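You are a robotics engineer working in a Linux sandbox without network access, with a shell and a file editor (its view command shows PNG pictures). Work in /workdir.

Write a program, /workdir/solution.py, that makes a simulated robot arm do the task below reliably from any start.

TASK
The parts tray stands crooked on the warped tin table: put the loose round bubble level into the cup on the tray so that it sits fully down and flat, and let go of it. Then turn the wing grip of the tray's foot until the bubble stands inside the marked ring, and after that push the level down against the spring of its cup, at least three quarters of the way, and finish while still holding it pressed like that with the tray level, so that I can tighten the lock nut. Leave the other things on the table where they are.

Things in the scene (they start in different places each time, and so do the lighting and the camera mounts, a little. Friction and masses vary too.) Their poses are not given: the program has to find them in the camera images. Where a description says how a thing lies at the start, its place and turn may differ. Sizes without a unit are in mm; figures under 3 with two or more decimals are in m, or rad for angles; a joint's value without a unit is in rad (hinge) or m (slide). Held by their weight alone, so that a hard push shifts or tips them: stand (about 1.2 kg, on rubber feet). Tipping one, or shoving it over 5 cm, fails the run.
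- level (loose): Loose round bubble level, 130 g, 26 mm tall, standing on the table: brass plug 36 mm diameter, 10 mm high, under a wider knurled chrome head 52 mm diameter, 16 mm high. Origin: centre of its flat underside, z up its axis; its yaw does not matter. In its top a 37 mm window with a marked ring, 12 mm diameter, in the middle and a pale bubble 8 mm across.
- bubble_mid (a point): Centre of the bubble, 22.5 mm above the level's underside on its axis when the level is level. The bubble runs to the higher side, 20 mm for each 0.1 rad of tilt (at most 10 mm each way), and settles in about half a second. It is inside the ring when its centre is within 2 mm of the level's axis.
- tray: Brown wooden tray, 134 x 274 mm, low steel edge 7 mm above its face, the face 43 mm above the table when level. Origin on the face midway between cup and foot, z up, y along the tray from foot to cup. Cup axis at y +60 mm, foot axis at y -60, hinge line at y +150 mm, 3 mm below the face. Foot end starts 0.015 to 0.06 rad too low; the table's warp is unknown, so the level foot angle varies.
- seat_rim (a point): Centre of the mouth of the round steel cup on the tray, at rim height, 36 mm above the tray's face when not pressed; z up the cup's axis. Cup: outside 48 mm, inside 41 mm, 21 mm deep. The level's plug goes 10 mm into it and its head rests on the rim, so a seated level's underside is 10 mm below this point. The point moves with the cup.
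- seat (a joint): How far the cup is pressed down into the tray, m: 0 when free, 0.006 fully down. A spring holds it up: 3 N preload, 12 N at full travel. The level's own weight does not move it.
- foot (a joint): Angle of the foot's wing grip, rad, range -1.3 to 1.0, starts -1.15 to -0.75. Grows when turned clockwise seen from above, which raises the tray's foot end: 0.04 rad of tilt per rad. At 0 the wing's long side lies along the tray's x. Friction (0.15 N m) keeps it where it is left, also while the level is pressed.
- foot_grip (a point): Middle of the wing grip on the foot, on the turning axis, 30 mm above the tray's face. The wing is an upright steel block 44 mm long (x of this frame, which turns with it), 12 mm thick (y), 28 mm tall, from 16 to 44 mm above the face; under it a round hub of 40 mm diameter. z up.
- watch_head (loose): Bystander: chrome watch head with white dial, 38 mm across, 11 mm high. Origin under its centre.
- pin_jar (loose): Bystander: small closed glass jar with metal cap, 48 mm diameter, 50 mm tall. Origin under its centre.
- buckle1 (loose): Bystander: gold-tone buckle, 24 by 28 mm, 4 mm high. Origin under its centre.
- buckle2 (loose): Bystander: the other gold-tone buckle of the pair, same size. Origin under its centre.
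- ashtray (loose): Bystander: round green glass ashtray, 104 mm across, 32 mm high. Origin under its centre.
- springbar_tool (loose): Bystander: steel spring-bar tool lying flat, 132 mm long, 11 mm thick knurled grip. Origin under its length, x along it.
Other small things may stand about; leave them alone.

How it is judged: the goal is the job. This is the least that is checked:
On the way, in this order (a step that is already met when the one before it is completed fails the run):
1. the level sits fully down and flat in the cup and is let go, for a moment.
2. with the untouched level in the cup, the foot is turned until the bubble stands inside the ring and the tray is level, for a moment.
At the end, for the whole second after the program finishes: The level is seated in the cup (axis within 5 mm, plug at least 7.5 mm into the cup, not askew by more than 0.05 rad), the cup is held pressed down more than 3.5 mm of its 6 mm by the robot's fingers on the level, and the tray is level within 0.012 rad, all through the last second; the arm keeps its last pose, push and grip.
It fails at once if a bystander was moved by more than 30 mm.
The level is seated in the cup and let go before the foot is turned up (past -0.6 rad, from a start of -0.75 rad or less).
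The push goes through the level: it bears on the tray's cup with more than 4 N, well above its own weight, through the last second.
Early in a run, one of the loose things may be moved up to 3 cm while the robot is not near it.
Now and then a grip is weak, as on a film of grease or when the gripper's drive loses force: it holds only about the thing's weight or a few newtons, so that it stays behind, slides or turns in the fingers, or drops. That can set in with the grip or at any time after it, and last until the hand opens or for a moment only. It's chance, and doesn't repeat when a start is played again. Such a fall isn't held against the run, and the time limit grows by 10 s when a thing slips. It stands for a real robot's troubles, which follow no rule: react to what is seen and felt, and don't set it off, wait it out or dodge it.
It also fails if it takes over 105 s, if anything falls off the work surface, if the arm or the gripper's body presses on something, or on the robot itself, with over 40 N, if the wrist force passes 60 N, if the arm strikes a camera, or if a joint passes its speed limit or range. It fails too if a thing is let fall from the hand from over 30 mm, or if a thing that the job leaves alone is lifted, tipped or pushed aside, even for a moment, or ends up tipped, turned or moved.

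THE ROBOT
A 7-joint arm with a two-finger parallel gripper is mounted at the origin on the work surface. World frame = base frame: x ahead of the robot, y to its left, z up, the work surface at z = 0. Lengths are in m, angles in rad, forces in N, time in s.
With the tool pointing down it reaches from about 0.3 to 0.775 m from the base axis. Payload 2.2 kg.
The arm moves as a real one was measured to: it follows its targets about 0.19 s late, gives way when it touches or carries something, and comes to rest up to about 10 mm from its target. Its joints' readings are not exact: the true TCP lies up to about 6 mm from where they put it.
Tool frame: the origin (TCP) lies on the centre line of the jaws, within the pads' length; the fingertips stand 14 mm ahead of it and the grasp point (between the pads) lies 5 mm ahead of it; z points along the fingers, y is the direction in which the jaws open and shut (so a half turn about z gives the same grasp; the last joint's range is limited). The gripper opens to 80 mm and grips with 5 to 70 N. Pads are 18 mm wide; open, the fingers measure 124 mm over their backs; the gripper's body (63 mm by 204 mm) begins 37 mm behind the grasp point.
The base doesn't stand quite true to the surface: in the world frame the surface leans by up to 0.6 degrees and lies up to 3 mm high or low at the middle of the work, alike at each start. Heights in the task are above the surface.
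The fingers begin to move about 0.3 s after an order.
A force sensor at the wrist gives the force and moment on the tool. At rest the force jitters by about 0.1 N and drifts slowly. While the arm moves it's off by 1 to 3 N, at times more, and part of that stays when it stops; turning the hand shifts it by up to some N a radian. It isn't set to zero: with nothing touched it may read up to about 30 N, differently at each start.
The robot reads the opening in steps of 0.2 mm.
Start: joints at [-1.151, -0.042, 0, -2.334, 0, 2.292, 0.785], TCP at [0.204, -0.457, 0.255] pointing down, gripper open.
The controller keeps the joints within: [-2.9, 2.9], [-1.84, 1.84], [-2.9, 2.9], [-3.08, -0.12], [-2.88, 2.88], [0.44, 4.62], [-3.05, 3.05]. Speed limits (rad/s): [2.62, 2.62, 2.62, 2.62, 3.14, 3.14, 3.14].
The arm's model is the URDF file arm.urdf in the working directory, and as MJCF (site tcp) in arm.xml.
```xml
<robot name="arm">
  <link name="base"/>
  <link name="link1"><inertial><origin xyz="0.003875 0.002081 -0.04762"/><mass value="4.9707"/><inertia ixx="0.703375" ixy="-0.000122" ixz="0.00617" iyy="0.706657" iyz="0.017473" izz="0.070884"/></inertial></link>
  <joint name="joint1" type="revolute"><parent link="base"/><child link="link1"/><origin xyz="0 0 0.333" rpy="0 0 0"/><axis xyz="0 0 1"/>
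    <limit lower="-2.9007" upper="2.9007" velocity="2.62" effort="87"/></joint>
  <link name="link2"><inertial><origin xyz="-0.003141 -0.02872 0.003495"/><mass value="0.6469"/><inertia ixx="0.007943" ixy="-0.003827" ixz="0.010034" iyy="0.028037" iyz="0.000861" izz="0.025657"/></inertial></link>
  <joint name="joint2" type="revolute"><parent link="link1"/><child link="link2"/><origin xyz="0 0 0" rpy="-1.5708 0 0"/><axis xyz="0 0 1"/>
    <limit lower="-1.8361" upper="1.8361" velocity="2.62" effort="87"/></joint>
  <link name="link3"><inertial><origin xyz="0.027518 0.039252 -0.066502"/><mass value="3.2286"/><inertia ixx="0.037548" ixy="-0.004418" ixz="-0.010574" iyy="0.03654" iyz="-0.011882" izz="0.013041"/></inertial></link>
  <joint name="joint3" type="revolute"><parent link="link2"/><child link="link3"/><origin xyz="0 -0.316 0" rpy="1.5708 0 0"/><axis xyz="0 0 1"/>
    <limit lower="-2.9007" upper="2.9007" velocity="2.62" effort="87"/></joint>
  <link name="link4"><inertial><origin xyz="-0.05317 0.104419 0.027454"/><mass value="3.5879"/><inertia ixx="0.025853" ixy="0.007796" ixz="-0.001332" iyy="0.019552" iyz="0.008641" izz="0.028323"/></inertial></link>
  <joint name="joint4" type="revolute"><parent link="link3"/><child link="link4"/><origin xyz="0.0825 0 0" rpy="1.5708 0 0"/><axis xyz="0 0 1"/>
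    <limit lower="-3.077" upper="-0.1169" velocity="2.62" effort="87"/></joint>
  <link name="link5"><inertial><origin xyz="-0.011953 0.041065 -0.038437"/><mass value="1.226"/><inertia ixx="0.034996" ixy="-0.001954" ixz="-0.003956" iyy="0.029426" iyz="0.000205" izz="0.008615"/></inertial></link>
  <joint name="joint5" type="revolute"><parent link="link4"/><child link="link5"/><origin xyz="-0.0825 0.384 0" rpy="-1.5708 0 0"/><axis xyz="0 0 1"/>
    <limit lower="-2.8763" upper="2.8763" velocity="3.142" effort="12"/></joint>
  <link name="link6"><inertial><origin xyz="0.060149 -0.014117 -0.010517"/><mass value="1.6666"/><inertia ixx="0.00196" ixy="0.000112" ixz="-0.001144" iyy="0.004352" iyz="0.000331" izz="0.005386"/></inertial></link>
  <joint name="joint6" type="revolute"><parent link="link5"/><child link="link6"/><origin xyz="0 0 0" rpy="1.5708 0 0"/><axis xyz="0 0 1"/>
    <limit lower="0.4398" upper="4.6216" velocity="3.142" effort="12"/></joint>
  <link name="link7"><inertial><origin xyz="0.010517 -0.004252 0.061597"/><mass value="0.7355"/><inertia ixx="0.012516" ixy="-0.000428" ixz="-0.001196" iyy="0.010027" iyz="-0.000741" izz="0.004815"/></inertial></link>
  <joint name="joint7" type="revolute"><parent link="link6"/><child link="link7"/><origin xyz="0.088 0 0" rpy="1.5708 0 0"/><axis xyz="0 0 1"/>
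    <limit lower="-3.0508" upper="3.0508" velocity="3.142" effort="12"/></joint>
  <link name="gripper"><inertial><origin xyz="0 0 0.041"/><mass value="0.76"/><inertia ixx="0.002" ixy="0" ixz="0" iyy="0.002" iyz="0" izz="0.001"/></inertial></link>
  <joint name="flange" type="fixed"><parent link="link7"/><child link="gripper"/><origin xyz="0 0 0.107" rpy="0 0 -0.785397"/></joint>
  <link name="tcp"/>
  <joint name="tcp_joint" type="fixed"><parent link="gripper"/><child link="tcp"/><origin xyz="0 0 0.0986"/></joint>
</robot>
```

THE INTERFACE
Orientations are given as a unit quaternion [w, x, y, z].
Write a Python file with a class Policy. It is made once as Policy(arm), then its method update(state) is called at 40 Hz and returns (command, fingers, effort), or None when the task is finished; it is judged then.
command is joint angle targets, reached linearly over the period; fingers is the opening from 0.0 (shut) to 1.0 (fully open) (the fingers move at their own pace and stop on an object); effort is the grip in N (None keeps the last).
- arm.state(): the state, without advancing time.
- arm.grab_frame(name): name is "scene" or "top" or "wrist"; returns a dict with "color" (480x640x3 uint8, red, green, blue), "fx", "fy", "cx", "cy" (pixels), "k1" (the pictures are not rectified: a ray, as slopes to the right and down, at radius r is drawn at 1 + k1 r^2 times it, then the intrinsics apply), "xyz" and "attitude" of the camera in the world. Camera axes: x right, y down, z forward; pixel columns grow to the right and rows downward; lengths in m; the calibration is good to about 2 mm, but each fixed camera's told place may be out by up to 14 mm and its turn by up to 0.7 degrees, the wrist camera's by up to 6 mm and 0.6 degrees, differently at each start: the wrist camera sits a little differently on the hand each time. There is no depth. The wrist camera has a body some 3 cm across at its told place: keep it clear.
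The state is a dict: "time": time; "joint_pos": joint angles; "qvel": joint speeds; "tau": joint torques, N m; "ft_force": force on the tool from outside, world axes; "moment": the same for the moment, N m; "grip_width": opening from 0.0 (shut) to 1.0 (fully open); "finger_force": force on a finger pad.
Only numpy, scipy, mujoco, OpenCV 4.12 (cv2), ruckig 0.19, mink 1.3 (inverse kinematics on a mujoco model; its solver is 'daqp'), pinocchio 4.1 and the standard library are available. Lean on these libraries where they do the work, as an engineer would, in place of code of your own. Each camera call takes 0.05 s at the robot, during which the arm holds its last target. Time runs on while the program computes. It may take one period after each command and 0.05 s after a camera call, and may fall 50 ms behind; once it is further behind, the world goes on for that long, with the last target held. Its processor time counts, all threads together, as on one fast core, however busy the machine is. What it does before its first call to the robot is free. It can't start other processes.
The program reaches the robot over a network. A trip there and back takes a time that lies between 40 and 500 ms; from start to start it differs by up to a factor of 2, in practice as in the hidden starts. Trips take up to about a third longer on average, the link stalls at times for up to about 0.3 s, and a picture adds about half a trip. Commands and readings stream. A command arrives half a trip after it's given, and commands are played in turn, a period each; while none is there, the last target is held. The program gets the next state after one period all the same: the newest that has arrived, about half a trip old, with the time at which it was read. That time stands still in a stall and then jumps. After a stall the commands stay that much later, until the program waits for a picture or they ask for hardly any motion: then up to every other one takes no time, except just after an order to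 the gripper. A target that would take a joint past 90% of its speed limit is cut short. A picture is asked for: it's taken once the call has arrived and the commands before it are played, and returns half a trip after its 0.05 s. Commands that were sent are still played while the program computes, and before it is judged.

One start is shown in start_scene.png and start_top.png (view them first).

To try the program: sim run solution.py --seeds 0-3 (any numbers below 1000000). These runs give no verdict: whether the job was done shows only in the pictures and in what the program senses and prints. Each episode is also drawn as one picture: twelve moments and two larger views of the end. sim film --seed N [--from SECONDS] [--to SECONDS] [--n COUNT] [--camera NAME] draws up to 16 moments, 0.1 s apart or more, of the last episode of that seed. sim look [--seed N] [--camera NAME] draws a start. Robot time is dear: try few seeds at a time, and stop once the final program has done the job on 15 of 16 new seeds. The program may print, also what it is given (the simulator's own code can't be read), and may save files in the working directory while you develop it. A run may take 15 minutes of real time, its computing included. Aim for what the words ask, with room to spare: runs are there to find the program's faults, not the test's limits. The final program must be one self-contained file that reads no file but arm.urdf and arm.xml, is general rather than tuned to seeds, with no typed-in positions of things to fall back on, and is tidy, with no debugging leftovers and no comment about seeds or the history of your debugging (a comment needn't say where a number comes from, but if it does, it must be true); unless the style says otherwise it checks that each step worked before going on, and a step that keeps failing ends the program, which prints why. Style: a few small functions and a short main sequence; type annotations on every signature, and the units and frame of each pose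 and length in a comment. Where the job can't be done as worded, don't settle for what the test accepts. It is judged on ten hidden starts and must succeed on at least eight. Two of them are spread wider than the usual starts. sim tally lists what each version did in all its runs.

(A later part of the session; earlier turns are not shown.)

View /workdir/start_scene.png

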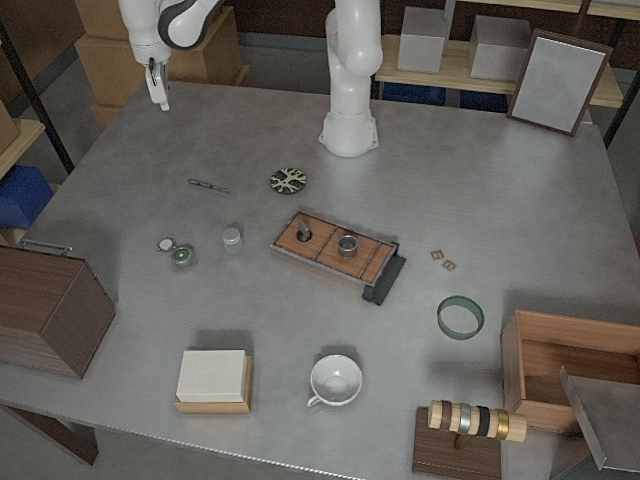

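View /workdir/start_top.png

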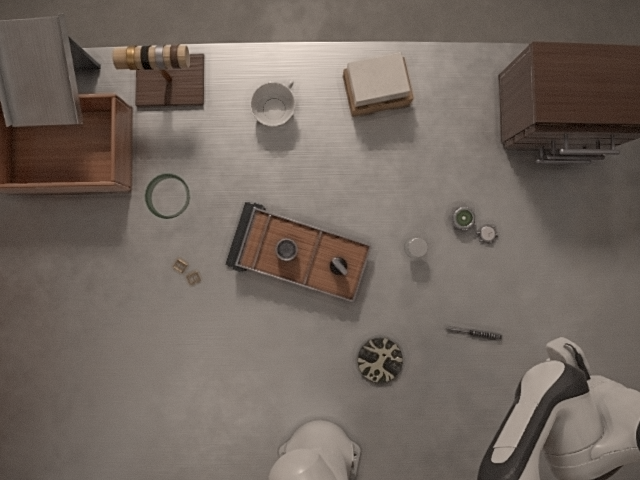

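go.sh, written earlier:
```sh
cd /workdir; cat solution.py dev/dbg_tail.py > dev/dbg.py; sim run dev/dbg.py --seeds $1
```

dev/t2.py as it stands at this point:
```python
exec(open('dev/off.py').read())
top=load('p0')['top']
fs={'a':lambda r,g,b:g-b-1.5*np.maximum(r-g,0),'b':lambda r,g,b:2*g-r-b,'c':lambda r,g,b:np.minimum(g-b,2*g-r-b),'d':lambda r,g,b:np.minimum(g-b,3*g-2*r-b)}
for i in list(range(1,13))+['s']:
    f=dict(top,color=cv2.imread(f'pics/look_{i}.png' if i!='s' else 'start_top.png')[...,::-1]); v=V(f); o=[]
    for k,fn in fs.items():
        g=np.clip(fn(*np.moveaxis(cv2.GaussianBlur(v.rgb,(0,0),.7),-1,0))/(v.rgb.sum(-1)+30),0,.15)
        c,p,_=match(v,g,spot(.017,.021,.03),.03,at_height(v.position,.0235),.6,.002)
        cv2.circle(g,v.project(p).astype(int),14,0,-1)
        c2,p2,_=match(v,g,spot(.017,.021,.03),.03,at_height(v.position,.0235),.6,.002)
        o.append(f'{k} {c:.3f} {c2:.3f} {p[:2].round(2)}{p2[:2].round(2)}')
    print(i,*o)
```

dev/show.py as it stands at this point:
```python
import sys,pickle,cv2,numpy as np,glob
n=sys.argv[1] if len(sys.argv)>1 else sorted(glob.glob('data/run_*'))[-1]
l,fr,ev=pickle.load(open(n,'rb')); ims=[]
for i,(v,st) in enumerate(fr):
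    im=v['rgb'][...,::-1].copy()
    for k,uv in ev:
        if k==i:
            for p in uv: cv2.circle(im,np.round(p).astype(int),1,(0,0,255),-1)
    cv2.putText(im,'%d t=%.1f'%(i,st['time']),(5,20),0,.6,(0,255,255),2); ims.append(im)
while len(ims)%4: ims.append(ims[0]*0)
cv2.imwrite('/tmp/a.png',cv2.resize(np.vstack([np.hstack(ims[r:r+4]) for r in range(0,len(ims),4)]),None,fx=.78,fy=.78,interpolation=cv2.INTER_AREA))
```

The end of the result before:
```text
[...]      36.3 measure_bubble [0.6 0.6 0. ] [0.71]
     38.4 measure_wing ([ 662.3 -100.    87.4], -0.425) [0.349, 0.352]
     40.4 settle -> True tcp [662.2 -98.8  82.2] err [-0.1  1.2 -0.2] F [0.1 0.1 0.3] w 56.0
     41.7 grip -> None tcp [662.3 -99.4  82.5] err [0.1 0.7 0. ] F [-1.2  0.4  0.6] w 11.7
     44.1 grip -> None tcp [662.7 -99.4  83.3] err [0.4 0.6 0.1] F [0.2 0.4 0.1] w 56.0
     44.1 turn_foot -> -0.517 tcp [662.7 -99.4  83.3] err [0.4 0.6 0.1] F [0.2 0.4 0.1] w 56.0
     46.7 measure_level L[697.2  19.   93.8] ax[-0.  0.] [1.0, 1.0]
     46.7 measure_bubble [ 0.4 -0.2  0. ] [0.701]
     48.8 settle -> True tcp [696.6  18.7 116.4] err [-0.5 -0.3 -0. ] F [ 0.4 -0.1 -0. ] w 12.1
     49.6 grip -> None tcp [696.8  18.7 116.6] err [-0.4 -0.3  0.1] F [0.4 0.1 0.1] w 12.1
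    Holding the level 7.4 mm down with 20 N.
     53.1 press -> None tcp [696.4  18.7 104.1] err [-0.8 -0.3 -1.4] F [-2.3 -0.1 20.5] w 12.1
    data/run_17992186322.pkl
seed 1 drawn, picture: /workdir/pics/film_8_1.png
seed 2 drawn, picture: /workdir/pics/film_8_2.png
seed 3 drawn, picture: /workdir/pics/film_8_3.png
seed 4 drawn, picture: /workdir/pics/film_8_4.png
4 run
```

```bash
cd /workdir; cat > dev/t4.py <<'E'
exec(open('dev/off.py').read())
import glob,solution as S
ims=[]
def FV(d): v=View(**d); return v._replace(rgb=v.rgb.astype(np.float32))
for n in sorted(glob.glob('data/run_*'))[int(sys.argv[1]):int(sys.argv[2])]:
    l,fr,ev=pickle.load(open(n,'rb')); top=FV(fr[0][0])
    tray=find_tray(top, top.position, 0.45, 0.005, np.arange(-np.pi, np.pi, 0.07)); near=spot_level(top,top.position,.6,[.022])
    i=[k for k in range(2,len(fr)) if abs(fr[k][0]['position'][2]-.276)<.012][0]
    tv=FV(fr[i-1][0]); tray=find_tray(tv, tray.point(0, 0, 0), 0.05, 0.002, tray.yaw + np.arange(-0.1, 0.11, 0.02))
    v=FV(fr[i][0]); L=measure_level(v,spot_level(v,near,.15,[.022]))
    im=v.rgb[...,::-1].astype(np.uint8).copy()
    for w,P in obstacles(v,L,tray):
        c=(0,255,255) if w<1 else (255,0,0) if P[0,2]>.17 else (0,0,255)
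        if P[0,2]>.17: P=P*[1,1,0]+.043*UP
        for p in v.project(P[::1+len(P)//1000]): cv2.circle(im,p.round().astype(int),0,c,-1)
    t=time.process_time(); y=clearest_yaw(v,L,tray); t=time.process_time()-t
    for m,hx,hy,ab in HAND_BOXES:
        P=L.underside+(GRIP_HEIGHT+ab)*UP+np.array([[m+a*hx,b*hy,0] for a,b in((1,1),(1,-1),(-1,-1),(-1,1))])@pointing_down(y).T
        cv2.polylines(im,[v.project(P).astype(np.int32)],True,(0,255,0))
    cv2.putText(im,'%s %.2f %.2fs'%(n[-10:-4],y,t),(5,470),0,.6,(0,255,255),2); ims.append(im)
while len(ims)%3: ims.append(ims[0]*0)
cv2.imwrite('/tmp/a.png',np.vstack([np.hstack(ims[r:r+3]) for r in range(0,len(ims),3)]))
E
python dev/t4.py 0 9
```

View /tmp/a.png

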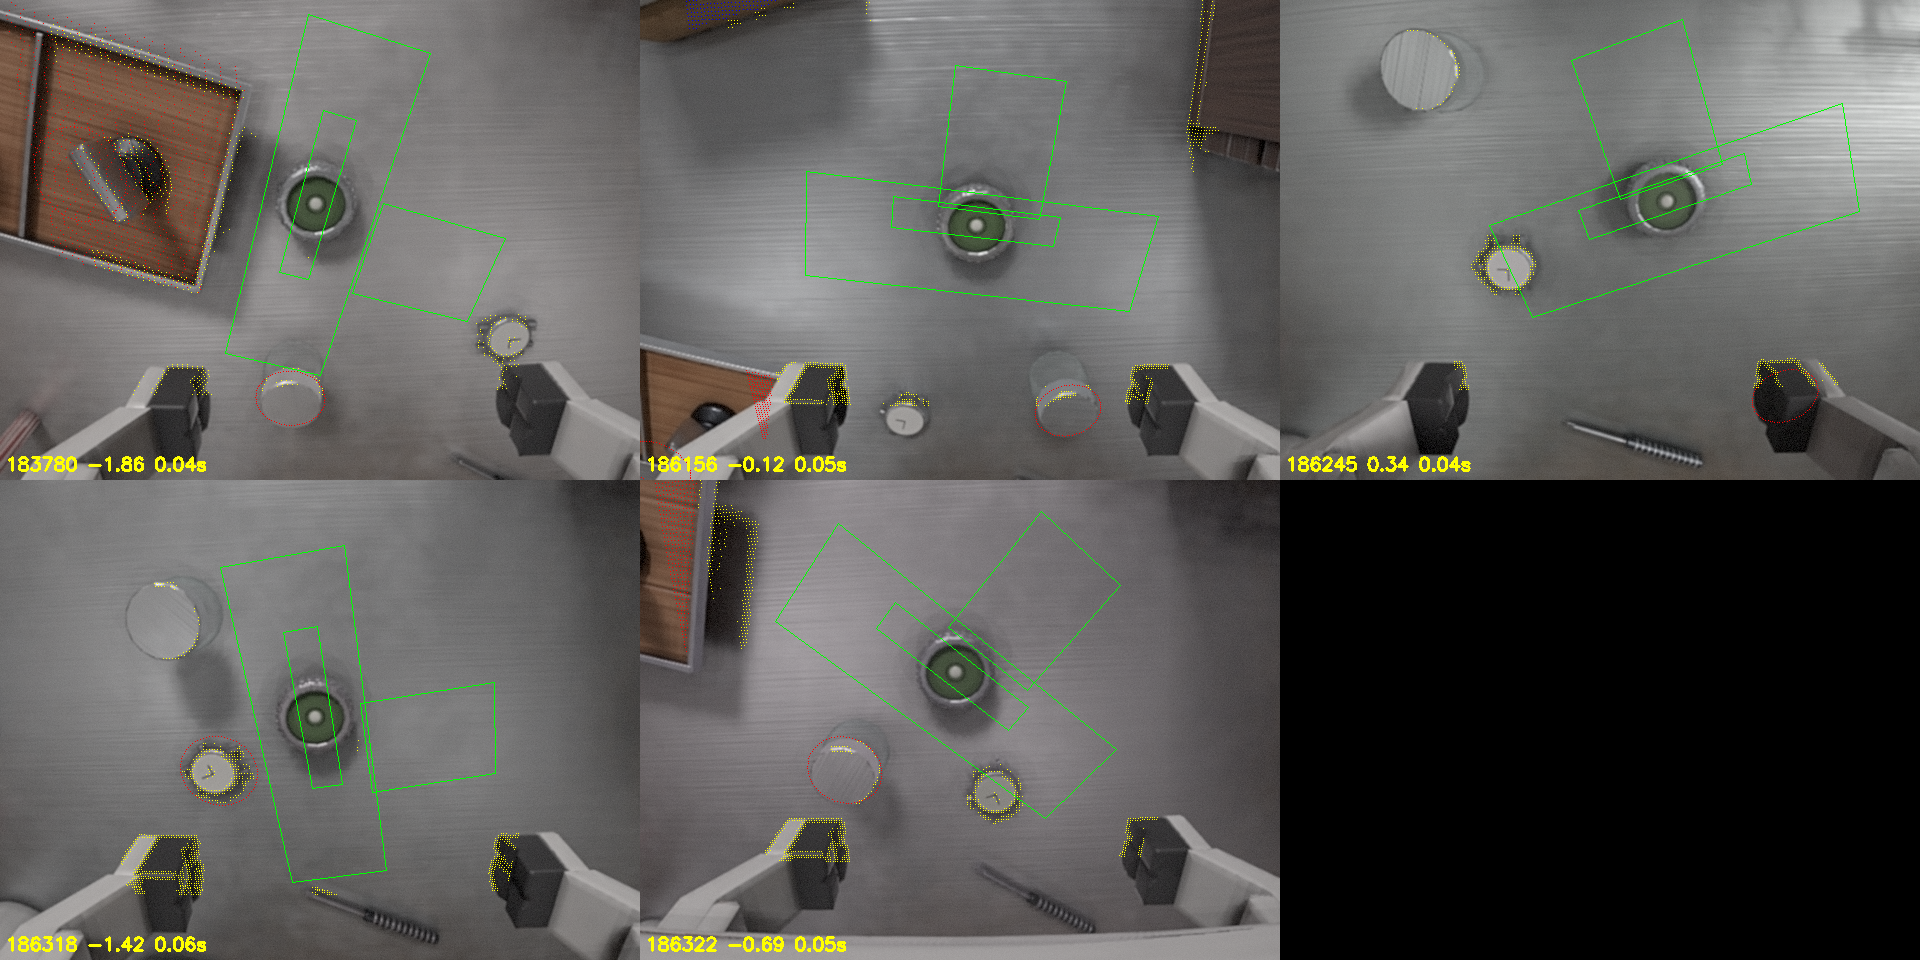

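```bash
cd /workdir; cat > dev/t5.py <<'E'
exec(open('dev/t4.py').read().split("for n in")[0])
for n in sorted(glob.glob('data/run_*'))[int(sys.argv[1]):int(sys.argv[2])]:
    l,fr,ev=pickle.load(open(n,'rb')); i=[k for k in range(2,len(fr)) if abs(fr[k][0]['position'][2]-.276)<.012][0]
    v=FV(fr[i][0]); L=measure_level(v,spot_level(v,v.position-[.075,0,0],.1,[.022]))
    grid=at_height(L.window,.05)+flat_grid(.17,.001)
    grey = cv2.GaussianBlur(np.log(v.rgb.mean(-1) + 15), (0, 0), .8)
    ax,ay=np.gradient(sample(grey,v.project(grid)))
    d=(ax+1j*ay)**2/(ax**2+ay**2+.006**2); patch=flat_grid(.028,.001); ring=abs(np.linalg.norm(patch,axis=-1)-.024)<.001
    k=ring*np.exp(2j*np.arctan2(patch[...,1],patch[...,0]))/ring.sum()
    r=sum(cv2.filter2D(p(d),-1,p(k)) for p in (np.real,np.imag))
    im=v.rgb[...,::-1].astype(np.uint8).copy()
    b=cv2.blur(brownness(v.rgb),(9,9)); im[...,0]=np.where(b-np.median(b)>.05,255,im[...,0])
    for _ in range(4):
        a=np.unravel_index(r.argmax(),r.shape); cv2.putText(im,'%.2f'%r[a],v.project(grid[a]).astype(int),0,.6,(0,255,255),2); cv2.circle(r,a[::-1],25,0,-1)
    ims.append(im)
while len(ims)%3: ims.append(ims[0]*0)
cv2.imwrite('/tmp/a.png',np.vstack([np.hstack(ims[r:r+3]) for r in range(0,len(ims),3)]))
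E
bash dev/go.sh 5-7 | grep -v -e 'settle' -e 'grip ->' -e lower_and; bash dev/go.sh 9 | grep -v -e 'settle' -e 'grip ->' -e lower_and;  python dev/t5.py 0 9
```

View /tmp/a.png

```text
seed 5: ran (58.78 s, 0.88 s of it while the program computed)
  peaks (forces smoothed over 0.04 s; joint_speed as a share of its limit): {'wrist_N': 24.06, 'joint_speed': 0.54}
  printed:
      0.2 find_tray T[649.8  75.1  79. ] yaw -0.06 droop 0.000 [0.802]
      0.2 spot_level [ 562.1 -428.8   22.3] [0.063]
      0.9 align [-3.   2.2 -0.2] [0.74] trip 0.21
      4.0 find_tray T[656.2  77.2  79. ] yaw -0.00 droop 0.000 [0.787]
      4.0 measure_rim [656.9  76.5  76.3] [0.95]
      7.1 spot_level [ 592.1 -450.8   22.3] [0.082, 0.078, 0.066, 0.054, 0.044]
      7.1 measure_level L[ 590.3 -452.2   16. ] ax[-0.  0.] [1.0]
      7.1 jar_cap [ 430.3 -320.2   50. ]
      7.1 clearest_yaw -0.054 []
      9.8 spot_level [ 586.3 -450.2   16. ] [0.071]
      9.8 measure_level L[ 590.5 -450.2   21.7] ax[-0.  0.] [0.99, 1.0]
     14.8 pick -> True tcp [ 596.2 -453.3  132. ] err [ 5.7 -3.1  3.7] F [ 0.3  0.4 -0. ] w 50.5
     17.9 measure_level L[658.   80.2 124.3] ax[0. 0.] [0.64, 0.91, 0.99]
     17.9 measure_rim [656.8  74.8  76.3] [0.93]
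     17.9 measure_bubble [-1.4 -0.8  0. ] [0.799]
     23.8 insert -> [656.8  74.8  76.3] tcp [654.9  74.1  92.2] err [-2.2 -0.3 -1.6] F [0.  0.1 1.7] w 72.1
     26.3 measure_level L[655.6  75.3  89.7] ax[0. 0.] [1.0, 0.9]
     26.3 measure_bubble [0.4 9.  0. ] [0.703]
     28.5 measure_wing ([653.1 -44.3  78.8], 1.068) [0.389, 0.39]
     35.9 turn_foot -> -0.057 tcp [651.5 -43.9  83.4] err [-1.6  0.4  0.1] F [ 0.1  0.5 -0. ] w 56.0
     38.7 measure_level L[655.8  77.3  93.6] ax[0. 0.] [1.0, 1.0]
     38.7 measure_bubble [0.4 1.  0. ] [0.746]
     40.7 measure_wing ([653.7 -44.9  87.3], -0.057) [0.389, 0.392]
     47.2 turn_foot -> -0.182 tcp [653.6 -44.8  84.3] err [-0.1  0.1  1. ] F [-0.   0.  -0.2] w 56.0
     49.9 measure_level L[655.8  76.7  94.1] ax[0. 0.] [1.0, 1.0]
     49.9 measure_bubble [0.4 0.2 0. ] [0.736]
    Holding the level 7.5 mm down with 21 N.
     57.0 press -> None tcp [655.4  77.7 104.3] err [-0.4  1.1 -1.5] F [-1.8 -0.2 21. ] w 12.1
    data/run_17992187783.pkl
seed 6: ran (50.18 s, 0.81 s of it while the program computed)
  peaks (forces smoothed over 0.04 s; joint_speed as a share of its limit): {'wrist_N': 22.51, 'joint_speed': 0.52}
  printed:
      0.3 find_tray T[653.5 101.   79. ] yaw -0.06 droop 0.000 [0.733]
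      0.3 spot_level [ 387.8 -254.9   22.3] [0.059]
      1.3 align [-4.5 -5.2  1.8] [0.72] trip 0.30
      4.7 find_tray T[661.5 105.   79. ] yaw -0.06 droop 0.000 [0.799]
      4.7 measure_rim [663.1 102.4  80.8] [0.96]
      7.5 spot_level [ 377.8 -260.9   22.3] [0.082, 0.078, 0.068, 0.056, 0.045]
      7.5 measure_level L[ 376.5 -260.8   22. ] ax[-0. -0.] [1.0]
      7.5 jar_cap [ 246.5 -188.8   50. ]
      7.5 clearest_yaw 0.394 []
     10.6 spot_level [ 374.5 -258.8   22. ] [0.085]
     10.6 measure_level L[ 377.3 -258.4   25.9] ax[-0. -0.] [0.95, 1.0]
     16.3 pick -> True tcp [ 383.4 -262.7  131. ] err [ 6.  -4.2 -1.8] F [ 0.2 -0.7 -1.1] w 50.4
     19.3 measure_level L[665.5 102.  129.4] ax[-0. -0.] [0.6, 0.81, 0.97]
     19.3 measure_rim [663.1 101.3  80.8] [0.9]
     19.3 measure_bubble [-1.4 -1.   0. ] [0.828]
     25.3 insert -> [663.1 101.3  80.8] tcp [660.4  99.1  94.9] err [-1.7 -0.3 -2.6] F [0.2 0.1 1.9] w 72.1
     27.9 measure_level L[661.7 102.   93. ] ax[-0. -0.] [1.0, 0.84]
     27.9 measure_bubble [0.8 8.2 0. ] [0.726]
     30.3 measure_wing ([650.7 -16.   83.8], 0.808) [0.418, 0.42]
     37.7 turn_foot -> -0.221 tcp [651.8 -17.4  87. ] err [ 1.1 -1.4 -0.5] F [ 0.3  0.5 -0.6] w 56.0
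     40.4 measure_level L[662.  104.1  97.2] ax[-0. -0.] [1.0, 1.0]
     40.4 measure_bubble [0.4 0.  0. ] [0.746]
    Holding the level 10.6 mm down with 21 N.
     48.4 press -> None tcp [661.6 103.7 104.3] err [-0.4 -0.5 -4.6] F [-0.   1.  21.2] w 12.1
    data/run_17992187628.pkl
seed 7: ran (44.51 s, 0.88 s of it while the program computed)
  peaks (forces smoothed over 0.04 s; joint_speed as a share of its limit): {'wrist_N': 24.9, 'joint_speed': 0.59}
  printed:
      0.2 find_tray T[658.7  61.1  79. ] yaw -0.20 droop 0.000 [0.801]
      0.2 spot_level [ 592.7 -159.7   22.3] [0.069]
      1.0 align [ 0.8 -2.9  2.5] [0.82] trip 0.22
      4.2 find_tray T[685.2  71.7  79. ] yaw -0.14 droop 0.000 [0.678]
      4.2 measure_rim [687.6  69.7  77.4] [0.99]
      6.5 spot_level [ 596.7 -161.7   22.3] [0.087, 0.083, 0.075, 0.062, 0.05]
      6.5 measure_level L[ 595.3 -161.8   20. ] ax[-0. -0.] [1.0]
      6.5 jar_cap [ 483.3 -169.8   50. ]
      6.5 clearest_yaw 0.835 []
      9.9 spot_level [ 595.3 -161.8   20. ] [0.081]
      9.9 measure_level L[ 596.3 -160.4   22.9] ax[-0.  0.] [0.99, 1.0]
     14.2 pick -> True tcp [ 603.5 -162.9  132.6] err [ 7.2 -2.5  3.2] F [ 0.  -0.5  0.5] w 50.4
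     16.6 measure_level L[689.   70.8 125.8] ax[-0. -0.] [0.59, 0.88, 0.97]
     16.6 measure_rim [688.1  68.1  77.4] [0.93]
     16.6 measure_bubble [-0.2 -1.2  0. ] [0.843]
     21.5 insert -> [688.1  68.1  77.4] tcp [686.3  68.4  93.4] err [-1.5  0.6 -2.7] F [ 0.1 -0.3  1.6] w 72.1
     24.0 measure_level L[687.8  69.9  90. ] ax[-0. -0.] [1.0, 0.82]
     24.0 measure_bubble [1.6 7.6 0. ] [0.718]
     26.3 measure_wing ([665.6 -49.7  80.8], 0.608) [0.365, 0.369]
     33.5 turn_foot -> -0.360 tcp [665.9 -48.7  83.2] err [ 0.3  1.  -0.7] F [ 0.6 -0.   0.2] w 56.0
     36.2 measure_level L[688.4  72.8  94. ] ax[-0. -0.] [1.0, 1.0]
     36.2 measure_bubble [0.4 0.6 0. ] [0.769]
    Holding the level 7.4 mm down with 20 N.
     42.7 press -> None tcp [687.6  73.7 104.3] err [-0.8  0.9 -1.4] F [-2.3 -0.4 20.4] w 12.1
    data/run_17992187594.pkl
seed 5 drawn, picture: /workdir/pics/film_11_5.png
seed 6 drawn, picture: /workdir/pics/film_11_6.png
seed 7 drawn, picture: /workdir/pics/film_11_7.png
3 run
seed 9: ran (59.9 s, 0.88 s of it while the program computed)
  peaks (forces smoothed over 0.04 s; joint_speed as a share of its limit): {'wrist_N': 24.19, 'joint_speed': 0.53}
  printed:
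      0.3 find_tray T[637.8 141.3  79. ] yaw 0.15 droop 0.000 [0.721]
      0.3 spot_level [ 579.7 -431.    22.3] [0.074]
      1.1 align [-3.3 -3.   3. ] [0.74] trip 0.24
      4.4 find_tray T[627.1 132.4  79. ] yaw 0.23 droop 0.000 [0.754]
      4.4 measure_rim [627.5 133.   76.6] [0.91]
      7.9 spot_level [ 557.7 -425.    22.3] [0.059, 0.056, 0.05, 0.042, 0.034]
      7.9 measure_level L[ 556.7 -424.3   18. ] ax[-0.  0.] [1.0]
      7.9 jar_cap [ 716.7 -578.3   50. ]
      7.9 clearest_yaw 0.249 []
     10.8 spot_level [ 554.7 -422.3   18. ] [0.062]
     10.8 measure_level L[ 557.6 -422.1   21.5] ax[-0.  0.] [0.94, 1.0]
     16.0 pick -> True tcp [ 563.9 -425.3  132.3] err [ 6.3 -3.1  3.7] F [-0.3 -0.1  0. ] w 50.5
     19.3 measure_level L[628.1 135.9 124.8] ax[-0.  0.] [0.59, 0.8, 0.97]
     19.3 measure_rim [627.4 131.6  76.6] [0.93]
     19.3 measure_bubble [-1.4 -1.   0. ] [0.75]
     25.1 insert -> [627.4 131.6  76.6] tcp [626.1 131.3  92. ] err [-2.2 -0.4 -2.2] F [-0.3  0.2  1. ] w 72.1
     27.7 measure_level L[626.4 132.2  91.3] ax[-0.  0.] [1.0, 0.82]
     27.7 measure_bubble [-1.2  7.   0. ] [0.641]
     30.1 measure_wing ([651.3  14.9  80.4], 0.978) [0.232, 0.232]
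     37.2 turn_foot -> 0.092 tcp [650.   15.2  82.6] err [-1.3  0.3 -0.3] F [ 0.3  0.4 -0.1] w 56.0
     39.9 measure_level L[626.1 133.9  94.4] ax[-0.  0.] [1.0, 1.0]
     39.9 measure_bubble [0.2 0.8 0. ] [0.693]
     42.0 measure_wing ([651.3  14.5  87. ], 0.112) [0.367, 0.371]
     47.8 turn_foot -> 0.020 tcp [649.9  15.1  83. ] err [-1.4  0.6  0.2] F [ 0.1 -0.1  0.3] w 56.0
     50.5 measure_level L[626.1 133.7  94.9] ax[-0.  0.] [1.0, 1.0]
     50.5 measure_bubble [0.4 0.  0. ] [0.681]
    Holding the level 7.8 mm down with 21 N.
     58.1 press -> None tcp [625.9 132.9 104.9] err [-0.2 -0.8 -1.8] F [-1.9 -0.5 21.4] w 12.1
    data/run_17992188771.pkl
seed 9 drawn, picture: /workdir/pics/film_12_9.png
1 run
```

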